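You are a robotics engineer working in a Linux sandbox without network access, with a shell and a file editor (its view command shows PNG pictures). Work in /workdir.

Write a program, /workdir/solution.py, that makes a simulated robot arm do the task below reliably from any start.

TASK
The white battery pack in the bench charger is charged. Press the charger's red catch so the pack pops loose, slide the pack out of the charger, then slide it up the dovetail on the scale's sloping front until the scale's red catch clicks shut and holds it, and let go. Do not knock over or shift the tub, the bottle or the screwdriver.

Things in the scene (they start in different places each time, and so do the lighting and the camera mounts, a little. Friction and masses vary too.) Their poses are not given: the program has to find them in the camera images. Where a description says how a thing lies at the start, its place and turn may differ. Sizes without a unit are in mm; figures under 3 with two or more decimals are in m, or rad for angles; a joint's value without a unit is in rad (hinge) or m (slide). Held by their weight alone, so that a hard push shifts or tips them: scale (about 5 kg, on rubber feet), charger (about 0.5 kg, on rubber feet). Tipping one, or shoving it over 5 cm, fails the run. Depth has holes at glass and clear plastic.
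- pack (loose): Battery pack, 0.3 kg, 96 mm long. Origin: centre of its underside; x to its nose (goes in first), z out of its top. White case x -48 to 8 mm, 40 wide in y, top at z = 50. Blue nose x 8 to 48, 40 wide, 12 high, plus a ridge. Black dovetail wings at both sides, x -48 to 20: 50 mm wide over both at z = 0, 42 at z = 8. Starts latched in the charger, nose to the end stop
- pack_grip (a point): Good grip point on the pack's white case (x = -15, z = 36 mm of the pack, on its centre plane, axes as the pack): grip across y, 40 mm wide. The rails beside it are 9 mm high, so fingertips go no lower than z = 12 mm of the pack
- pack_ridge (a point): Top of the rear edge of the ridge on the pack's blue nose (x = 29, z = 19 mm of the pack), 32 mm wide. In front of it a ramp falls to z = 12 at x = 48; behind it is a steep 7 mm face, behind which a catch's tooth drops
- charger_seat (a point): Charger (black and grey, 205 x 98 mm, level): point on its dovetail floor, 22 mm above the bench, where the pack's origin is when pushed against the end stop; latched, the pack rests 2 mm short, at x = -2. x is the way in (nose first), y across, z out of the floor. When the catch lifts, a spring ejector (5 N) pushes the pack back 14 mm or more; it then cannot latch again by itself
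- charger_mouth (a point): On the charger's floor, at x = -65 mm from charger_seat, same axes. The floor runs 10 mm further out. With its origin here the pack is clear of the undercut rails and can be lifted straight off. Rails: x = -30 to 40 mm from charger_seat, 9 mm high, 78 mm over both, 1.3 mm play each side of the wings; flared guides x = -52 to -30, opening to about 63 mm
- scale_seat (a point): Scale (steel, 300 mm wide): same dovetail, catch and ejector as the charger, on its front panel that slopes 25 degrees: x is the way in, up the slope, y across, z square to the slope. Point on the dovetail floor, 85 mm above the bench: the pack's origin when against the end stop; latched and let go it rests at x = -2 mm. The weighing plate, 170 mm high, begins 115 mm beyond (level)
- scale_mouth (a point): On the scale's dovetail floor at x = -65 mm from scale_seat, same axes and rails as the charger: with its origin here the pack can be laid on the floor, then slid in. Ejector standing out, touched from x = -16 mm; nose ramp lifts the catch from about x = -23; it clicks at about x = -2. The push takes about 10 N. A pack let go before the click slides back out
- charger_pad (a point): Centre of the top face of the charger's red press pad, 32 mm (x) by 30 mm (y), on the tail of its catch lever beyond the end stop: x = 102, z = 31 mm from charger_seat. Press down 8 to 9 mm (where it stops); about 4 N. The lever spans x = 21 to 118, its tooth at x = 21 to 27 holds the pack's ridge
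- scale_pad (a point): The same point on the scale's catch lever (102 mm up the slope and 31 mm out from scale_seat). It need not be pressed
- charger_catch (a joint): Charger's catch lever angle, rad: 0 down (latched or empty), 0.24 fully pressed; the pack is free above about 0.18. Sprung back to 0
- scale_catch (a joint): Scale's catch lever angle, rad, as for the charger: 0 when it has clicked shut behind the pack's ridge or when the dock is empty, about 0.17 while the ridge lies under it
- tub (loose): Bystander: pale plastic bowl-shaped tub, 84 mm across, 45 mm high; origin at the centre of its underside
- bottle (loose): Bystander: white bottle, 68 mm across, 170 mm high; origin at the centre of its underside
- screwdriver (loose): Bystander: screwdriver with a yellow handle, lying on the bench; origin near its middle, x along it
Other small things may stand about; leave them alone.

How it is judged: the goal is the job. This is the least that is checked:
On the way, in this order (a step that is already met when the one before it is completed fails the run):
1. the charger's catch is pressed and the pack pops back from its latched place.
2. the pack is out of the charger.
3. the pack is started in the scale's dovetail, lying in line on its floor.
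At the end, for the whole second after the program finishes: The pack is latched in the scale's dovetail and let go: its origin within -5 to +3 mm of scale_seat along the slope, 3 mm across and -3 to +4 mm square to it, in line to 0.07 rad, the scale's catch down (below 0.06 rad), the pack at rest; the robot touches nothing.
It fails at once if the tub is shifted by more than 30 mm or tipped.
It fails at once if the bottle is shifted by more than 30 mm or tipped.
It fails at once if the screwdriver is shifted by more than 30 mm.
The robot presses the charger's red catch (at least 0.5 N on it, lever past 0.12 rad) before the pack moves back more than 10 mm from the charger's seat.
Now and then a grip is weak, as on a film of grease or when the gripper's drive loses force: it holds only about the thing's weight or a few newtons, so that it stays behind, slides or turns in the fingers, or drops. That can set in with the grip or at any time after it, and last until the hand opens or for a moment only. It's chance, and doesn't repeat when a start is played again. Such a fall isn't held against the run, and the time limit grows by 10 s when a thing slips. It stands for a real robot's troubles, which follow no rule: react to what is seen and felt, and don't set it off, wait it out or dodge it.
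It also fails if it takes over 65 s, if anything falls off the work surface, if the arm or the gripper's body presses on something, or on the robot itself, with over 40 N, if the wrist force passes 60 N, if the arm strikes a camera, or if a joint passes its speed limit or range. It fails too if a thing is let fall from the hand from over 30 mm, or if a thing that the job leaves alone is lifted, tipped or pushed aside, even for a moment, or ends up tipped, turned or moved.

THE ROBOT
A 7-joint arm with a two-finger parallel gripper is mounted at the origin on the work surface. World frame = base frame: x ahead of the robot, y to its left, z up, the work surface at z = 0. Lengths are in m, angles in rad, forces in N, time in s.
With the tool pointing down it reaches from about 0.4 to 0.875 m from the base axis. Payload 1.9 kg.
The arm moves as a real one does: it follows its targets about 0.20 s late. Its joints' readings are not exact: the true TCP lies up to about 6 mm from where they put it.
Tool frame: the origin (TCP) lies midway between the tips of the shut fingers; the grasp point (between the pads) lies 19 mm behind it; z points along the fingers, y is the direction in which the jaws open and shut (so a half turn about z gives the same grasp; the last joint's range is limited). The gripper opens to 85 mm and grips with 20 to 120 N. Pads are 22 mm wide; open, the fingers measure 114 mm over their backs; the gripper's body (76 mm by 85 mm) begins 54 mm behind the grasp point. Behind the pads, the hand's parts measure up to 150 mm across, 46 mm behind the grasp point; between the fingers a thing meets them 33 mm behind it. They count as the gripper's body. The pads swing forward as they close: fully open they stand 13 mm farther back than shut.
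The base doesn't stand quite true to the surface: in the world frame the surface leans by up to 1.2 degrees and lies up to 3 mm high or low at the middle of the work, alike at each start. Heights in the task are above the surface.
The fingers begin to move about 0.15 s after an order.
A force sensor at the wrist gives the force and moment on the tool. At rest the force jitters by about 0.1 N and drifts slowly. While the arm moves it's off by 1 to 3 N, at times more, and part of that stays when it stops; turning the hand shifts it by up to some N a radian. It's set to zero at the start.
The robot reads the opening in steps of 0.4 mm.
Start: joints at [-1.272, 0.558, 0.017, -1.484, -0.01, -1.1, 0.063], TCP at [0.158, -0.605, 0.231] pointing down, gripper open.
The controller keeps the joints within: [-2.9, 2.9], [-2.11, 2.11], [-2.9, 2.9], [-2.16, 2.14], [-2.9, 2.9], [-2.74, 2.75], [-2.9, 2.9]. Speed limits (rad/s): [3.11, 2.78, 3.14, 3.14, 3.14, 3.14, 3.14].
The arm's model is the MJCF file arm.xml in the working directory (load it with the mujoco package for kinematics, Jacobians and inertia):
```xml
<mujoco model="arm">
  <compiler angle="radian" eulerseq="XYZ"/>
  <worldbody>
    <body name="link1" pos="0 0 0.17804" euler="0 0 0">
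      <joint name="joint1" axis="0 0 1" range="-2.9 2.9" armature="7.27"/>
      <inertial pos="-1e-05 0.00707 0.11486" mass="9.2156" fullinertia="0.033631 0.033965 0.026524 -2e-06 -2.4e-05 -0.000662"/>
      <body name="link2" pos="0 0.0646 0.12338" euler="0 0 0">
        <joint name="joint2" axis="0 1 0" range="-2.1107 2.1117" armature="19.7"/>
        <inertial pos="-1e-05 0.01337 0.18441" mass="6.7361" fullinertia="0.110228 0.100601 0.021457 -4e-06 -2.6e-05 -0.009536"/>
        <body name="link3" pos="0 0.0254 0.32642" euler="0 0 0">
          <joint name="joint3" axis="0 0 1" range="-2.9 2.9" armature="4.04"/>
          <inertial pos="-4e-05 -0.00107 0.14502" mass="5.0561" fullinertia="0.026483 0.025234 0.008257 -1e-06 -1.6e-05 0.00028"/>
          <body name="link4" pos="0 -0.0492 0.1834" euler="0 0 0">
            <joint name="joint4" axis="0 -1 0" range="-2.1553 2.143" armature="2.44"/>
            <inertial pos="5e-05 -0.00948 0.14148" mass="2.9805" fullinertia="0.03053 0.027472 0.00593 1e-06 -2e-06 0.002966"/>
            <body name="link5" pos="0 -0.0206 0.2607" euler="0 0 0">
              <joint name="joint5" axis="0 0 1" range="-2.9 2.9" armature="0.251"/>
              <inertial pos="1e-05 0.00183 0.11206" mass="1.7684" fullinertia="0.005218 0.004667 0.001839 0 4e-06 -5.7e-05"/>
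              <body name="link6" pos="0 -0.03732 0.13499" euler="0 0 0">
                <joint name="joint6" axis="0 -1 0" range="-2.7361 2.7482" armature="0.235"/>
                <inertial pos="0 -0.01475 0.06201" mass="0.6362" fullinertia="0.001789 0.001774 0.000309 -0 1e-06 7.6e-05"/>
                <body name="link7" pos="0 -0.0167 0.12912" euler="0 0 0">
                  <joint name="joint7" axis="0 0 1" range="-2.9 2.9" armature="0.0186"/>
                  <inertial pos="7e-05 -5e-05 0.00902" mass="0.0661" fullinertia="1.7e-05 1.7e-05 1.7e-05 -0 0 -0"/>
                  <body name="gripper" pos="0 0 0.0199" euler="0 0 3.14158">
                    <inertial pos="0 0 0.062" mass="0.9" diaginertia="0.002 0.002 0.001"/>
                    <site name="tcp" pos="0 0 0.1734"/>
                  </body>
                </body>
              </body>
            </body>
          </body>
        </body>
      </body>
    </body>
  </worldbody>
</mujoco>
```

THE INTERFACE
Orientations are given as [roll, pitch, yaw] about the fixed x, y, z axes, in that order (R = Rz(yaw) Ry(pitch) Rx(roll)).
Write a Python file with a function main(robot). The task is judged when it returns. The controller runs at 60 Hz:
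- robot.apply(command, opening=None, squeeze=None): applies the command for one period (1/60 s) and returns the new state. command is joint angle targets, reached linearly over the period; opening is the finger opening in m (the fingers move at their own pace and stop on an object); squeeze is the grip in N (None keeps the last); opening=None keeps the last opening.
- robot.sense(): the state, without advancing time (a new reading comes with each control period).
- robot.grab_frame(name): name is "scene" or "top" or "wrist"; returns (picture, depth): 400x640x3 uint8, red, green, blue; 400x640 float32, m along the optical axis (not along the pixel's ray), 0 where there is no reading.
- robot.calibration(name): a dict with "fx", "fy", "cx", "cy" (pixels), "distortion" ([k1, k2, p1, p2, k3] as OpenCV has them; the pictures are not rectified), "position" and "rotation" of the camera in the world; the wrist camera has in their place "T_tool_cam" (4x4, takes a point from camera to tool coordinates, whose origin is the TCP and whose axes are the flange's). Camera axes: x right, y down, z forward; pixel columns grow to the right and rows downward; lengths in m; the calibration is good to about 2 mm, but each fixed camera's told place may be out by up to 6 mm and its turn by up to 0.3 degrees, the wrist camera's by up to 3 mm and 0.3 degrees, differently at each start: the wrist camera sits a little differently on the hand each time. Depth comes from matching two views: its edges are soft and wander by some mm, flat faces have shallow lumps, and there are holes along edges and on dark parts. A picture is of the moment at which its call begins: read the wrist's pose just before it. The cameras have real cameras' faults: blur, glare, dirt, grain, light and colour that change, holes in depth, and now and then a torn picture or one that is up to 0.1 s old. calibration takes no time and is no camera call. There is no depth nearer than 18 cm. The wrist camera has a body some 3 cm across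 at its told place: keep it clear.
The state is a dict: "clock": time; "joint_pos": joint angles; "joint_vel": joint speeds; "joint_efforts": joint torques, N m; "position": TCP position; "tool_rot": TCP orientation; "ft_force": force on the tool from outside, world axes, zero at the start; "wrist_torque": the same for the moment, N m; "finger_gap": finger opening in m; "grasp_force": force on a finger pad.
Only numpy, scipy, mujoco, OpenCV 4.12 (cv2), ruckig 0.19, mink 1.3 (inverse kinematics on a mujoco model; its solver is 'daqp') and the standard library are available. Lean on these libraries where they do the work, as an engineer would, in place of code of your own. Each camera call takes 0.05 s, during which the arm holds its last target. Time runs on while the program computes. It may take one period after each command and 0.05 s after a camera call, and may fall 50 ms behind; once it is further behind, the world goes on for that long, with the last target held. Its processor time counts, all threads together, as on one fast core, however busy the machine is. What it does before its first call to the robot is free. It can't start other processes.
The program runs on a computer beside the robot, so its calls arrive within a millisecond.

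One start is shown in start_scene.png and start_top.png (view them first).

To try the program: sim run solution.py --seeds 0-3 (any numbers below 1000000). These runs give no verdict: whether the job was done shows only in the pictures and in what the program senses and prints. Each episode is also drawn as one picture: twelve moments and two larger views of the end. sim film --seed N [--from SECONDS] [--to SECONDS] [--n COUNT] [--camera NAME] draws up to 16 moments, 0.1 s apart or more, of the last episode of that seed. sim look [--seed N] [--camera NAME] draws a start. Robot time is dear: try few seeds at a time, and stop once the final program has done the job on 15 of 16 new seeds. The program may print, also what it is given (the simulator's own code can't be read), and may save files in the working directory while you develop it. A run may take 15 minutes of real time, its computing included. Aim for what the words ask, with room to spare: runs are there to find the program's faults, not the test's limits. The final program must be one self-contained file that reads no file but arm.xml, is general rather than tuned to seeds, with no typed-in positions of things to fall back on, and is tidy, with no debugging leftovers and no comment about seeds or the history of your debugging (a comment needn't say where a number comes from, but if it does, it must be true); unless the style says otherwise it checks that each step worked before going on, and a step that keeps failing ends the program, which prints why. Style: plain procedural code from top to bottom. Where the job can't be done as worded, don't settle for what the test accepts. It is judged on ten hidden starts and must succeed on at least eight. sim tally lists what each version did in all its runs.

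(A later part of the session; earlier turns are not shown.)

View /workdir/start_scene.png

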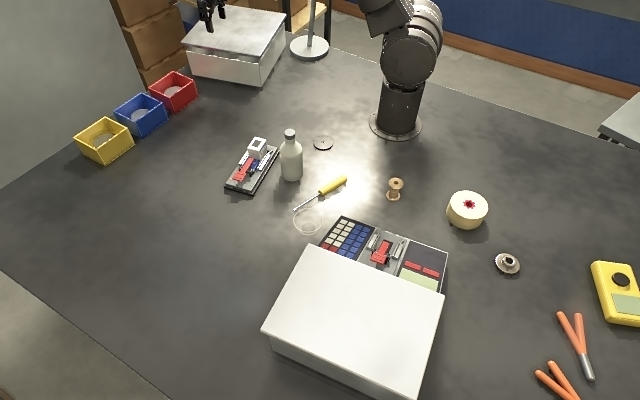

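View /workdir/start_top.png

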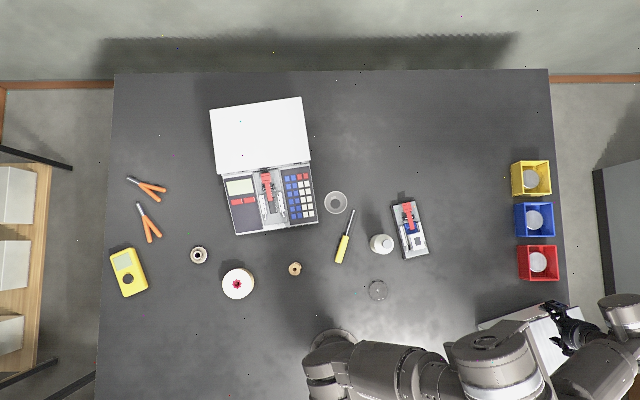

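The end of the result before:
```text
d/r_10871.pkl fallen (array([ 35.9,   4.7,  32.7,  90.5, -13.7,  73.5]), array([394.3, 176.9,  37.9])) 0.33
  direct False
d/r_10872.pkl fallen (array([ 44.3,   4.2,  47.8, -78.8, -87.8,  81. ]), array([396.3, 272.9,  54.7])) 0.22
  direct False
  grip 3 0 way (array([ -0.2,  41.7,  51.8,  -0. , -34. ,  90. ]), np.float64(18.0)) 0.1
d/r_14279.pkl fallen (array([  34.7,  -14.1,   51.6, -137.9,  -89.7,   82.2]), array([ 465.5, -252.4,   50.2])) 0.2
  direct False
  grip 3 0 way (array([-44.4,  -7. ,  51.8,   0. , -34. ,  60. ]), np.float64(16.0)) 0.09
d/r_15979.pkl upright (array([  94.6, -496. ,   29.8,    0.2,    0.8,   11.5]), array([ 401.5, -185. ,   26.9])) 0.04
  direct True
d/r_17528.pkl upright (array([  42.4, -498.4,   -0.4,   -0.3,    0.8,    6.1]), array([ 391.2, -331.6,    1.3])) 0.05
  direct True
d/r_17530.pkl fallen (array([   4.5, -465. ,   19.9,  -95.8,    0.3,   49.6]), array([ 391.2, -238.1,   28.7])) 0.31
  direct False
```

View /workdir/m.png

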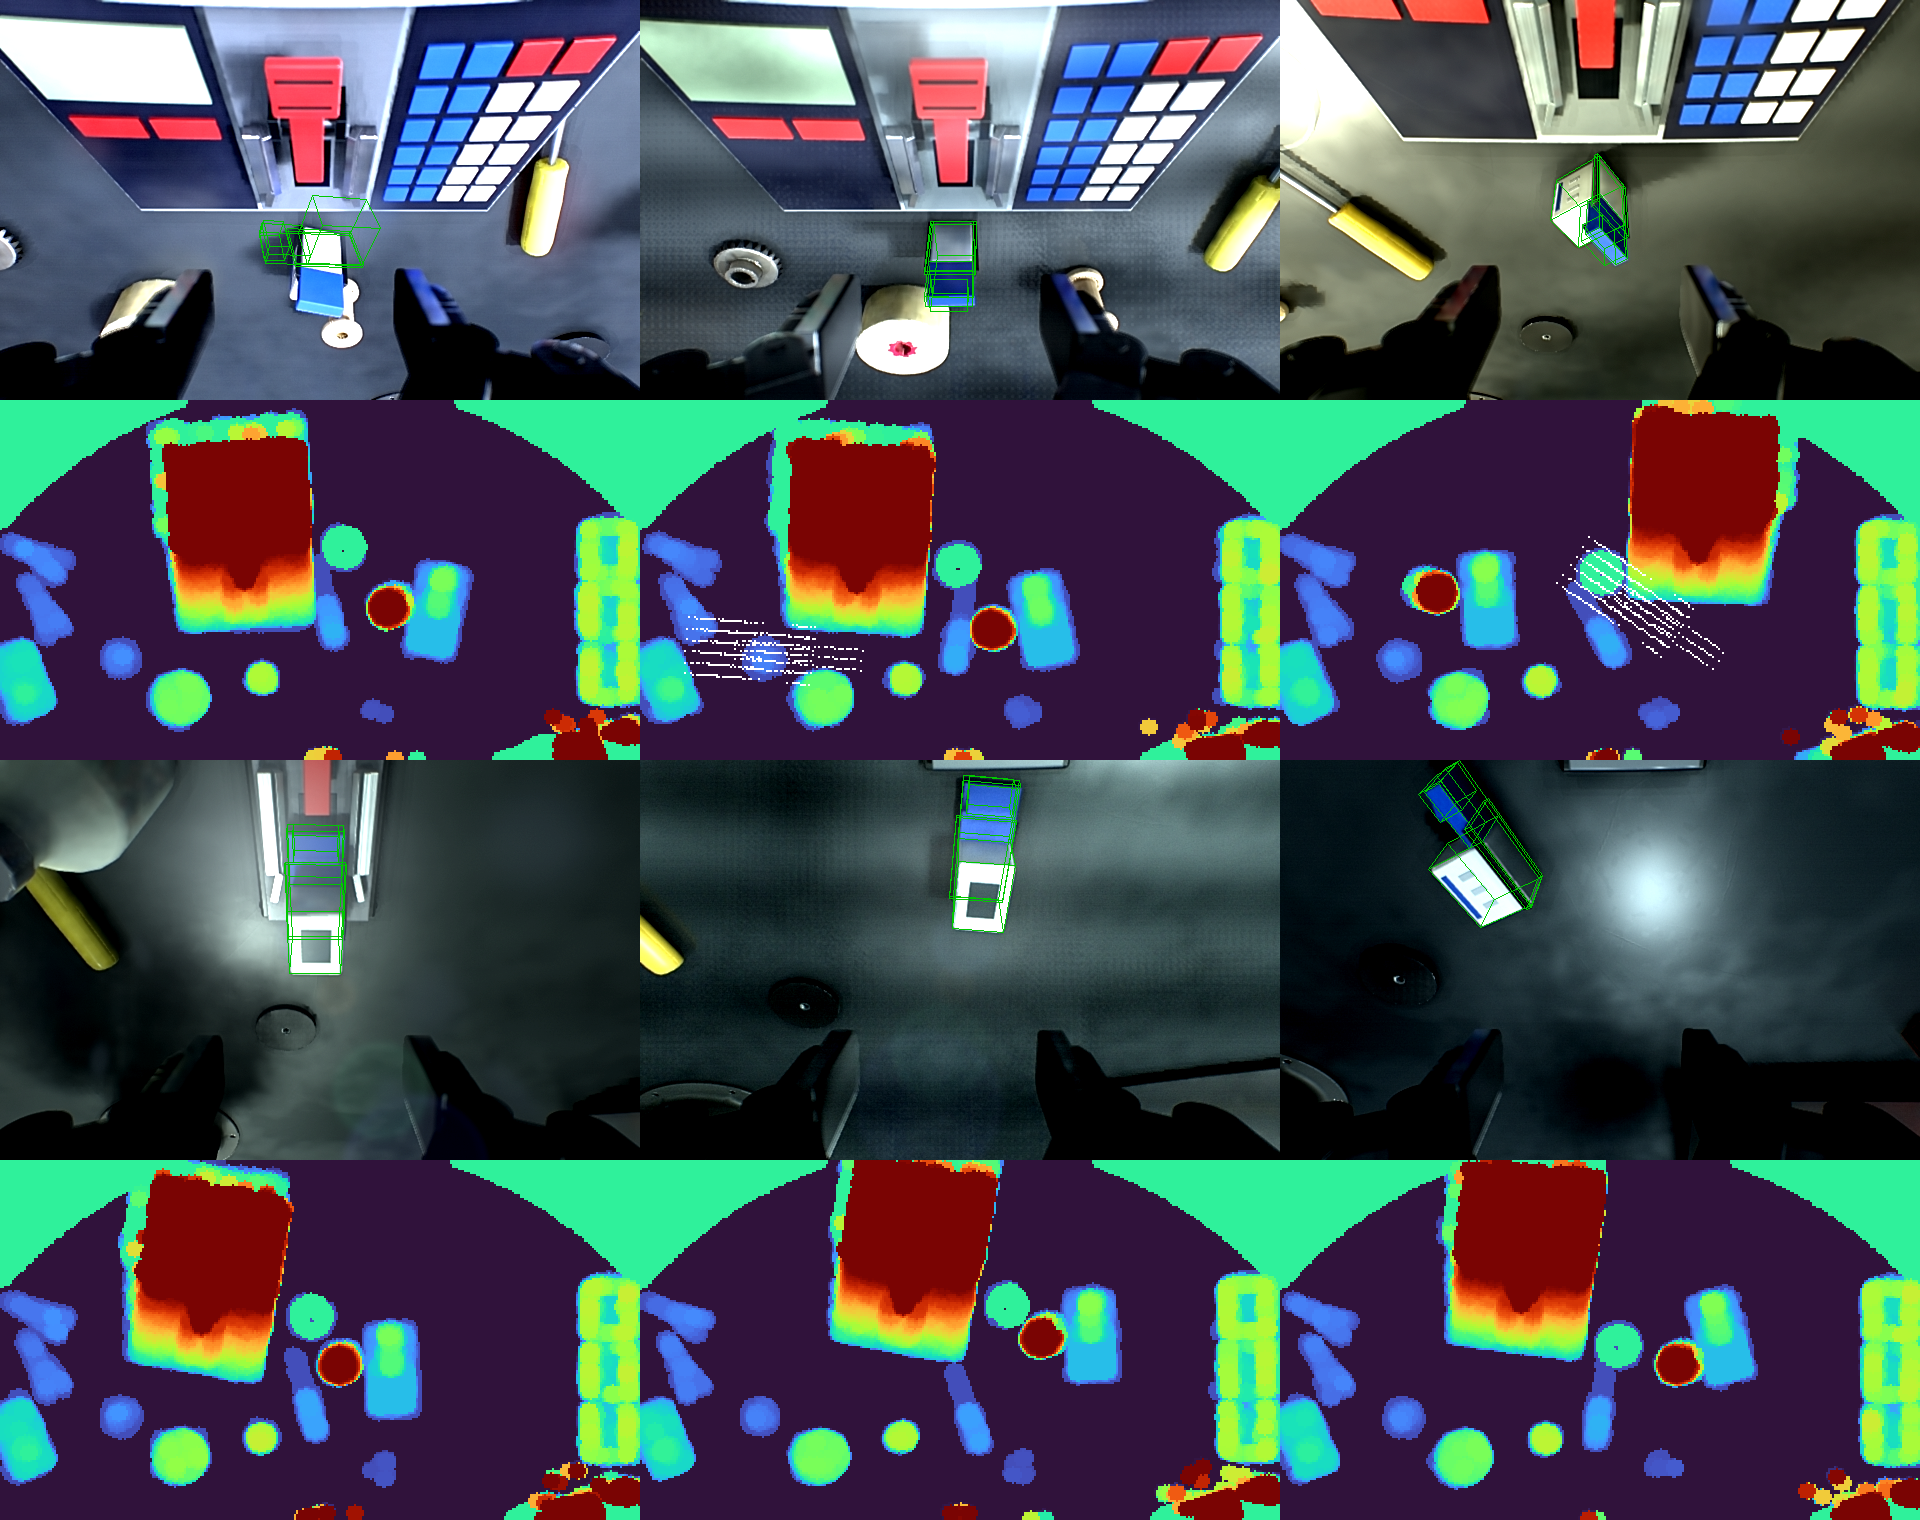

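```bash
cd /workdir; cat > t5.py <<'E'
exec(open('t4.py').read().split('I=[];J')[0])
o=pickle.load(open('d/r_17530.pkl','rb'));fr=o['fr']
arm=connect(Fake([x[2] for x in fr[:3]],o,fr[0][1]));w=survey(arm)
arm=connect(Fake([x[2] for x in fr[-3:]],o,fr[-1][1]));c=scan(arm);p=find_fallen_pack(w,c)
np.set_printoptions(precision=2)
for gi,(g,t) in enumerate(SHIFTING_GRIPS):
  for ht in (0,np.pi):
    T=p@g@pose(yaw=ht)
    if T[2,2]<-.64:
        cfg=mink.Configuration(arm.config.model,arm.config.q);E=[]
        for tg in along([arm.target,at_height(T,.23),T]):
            for _ in range(2): solve(arm,cfg,tg,.1)
            E.append((norm(arm.reach.compute_error(cfg)),np.min(cfg.model.jnt_range[:,1]-abs(cfg.q))))
        E=np.array(E);print(gi,ht,T[:3,3],round(clearance(w,T,HAND_POINTS),3),E[:,0].max(),E[:,1].min(),cfg.q)
E
python t5.py
```

```text
9 0 [ 0.36 -0.23  0.03] 0.072 0.0008760868255274283 -0.012177000000000326 [-0.23  0.68 -0.32 -2.13  0.51 -0.31 -1.69]
9 3.141592653589793 [ 0.36 -0.23  0.03] 0.072 0.0008760868255998959 -0.012177000000000326 [-0.23  0.68 -0.32 -2.13  0.51 -0.31  1.45]
10 0 [ 0.36 -0.24  0.03] -0.005 0.0010611651122996069 -0.012177000000000326 [-0.02  0.75 -0.36 -2.13 -0.12 -0.36 -0.91]
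10 3.141592653589793 [ 0.36 -0.24  0.03] 0.065 0.0010611651123543368 -0.012177000000000326 [-0.02  0.75 -0.36 -2.13 -0.12 -0.36  2.24]
11 0 [ 0.36 -0.23  0.03] 0.065 0.0008344581784813796 -0.012177000000000326 [-0.53  0.65 -0.25 -2.13  1.03 -0.45 -2.42]
11 3.141592653589793 [ 0.36 -0.23  0.03] 0.065 0.0008344581784782292 -0.012177000000000326 [-0.53  0.65 -0.25 -2.13  1.03 -0.45  0.72]
```

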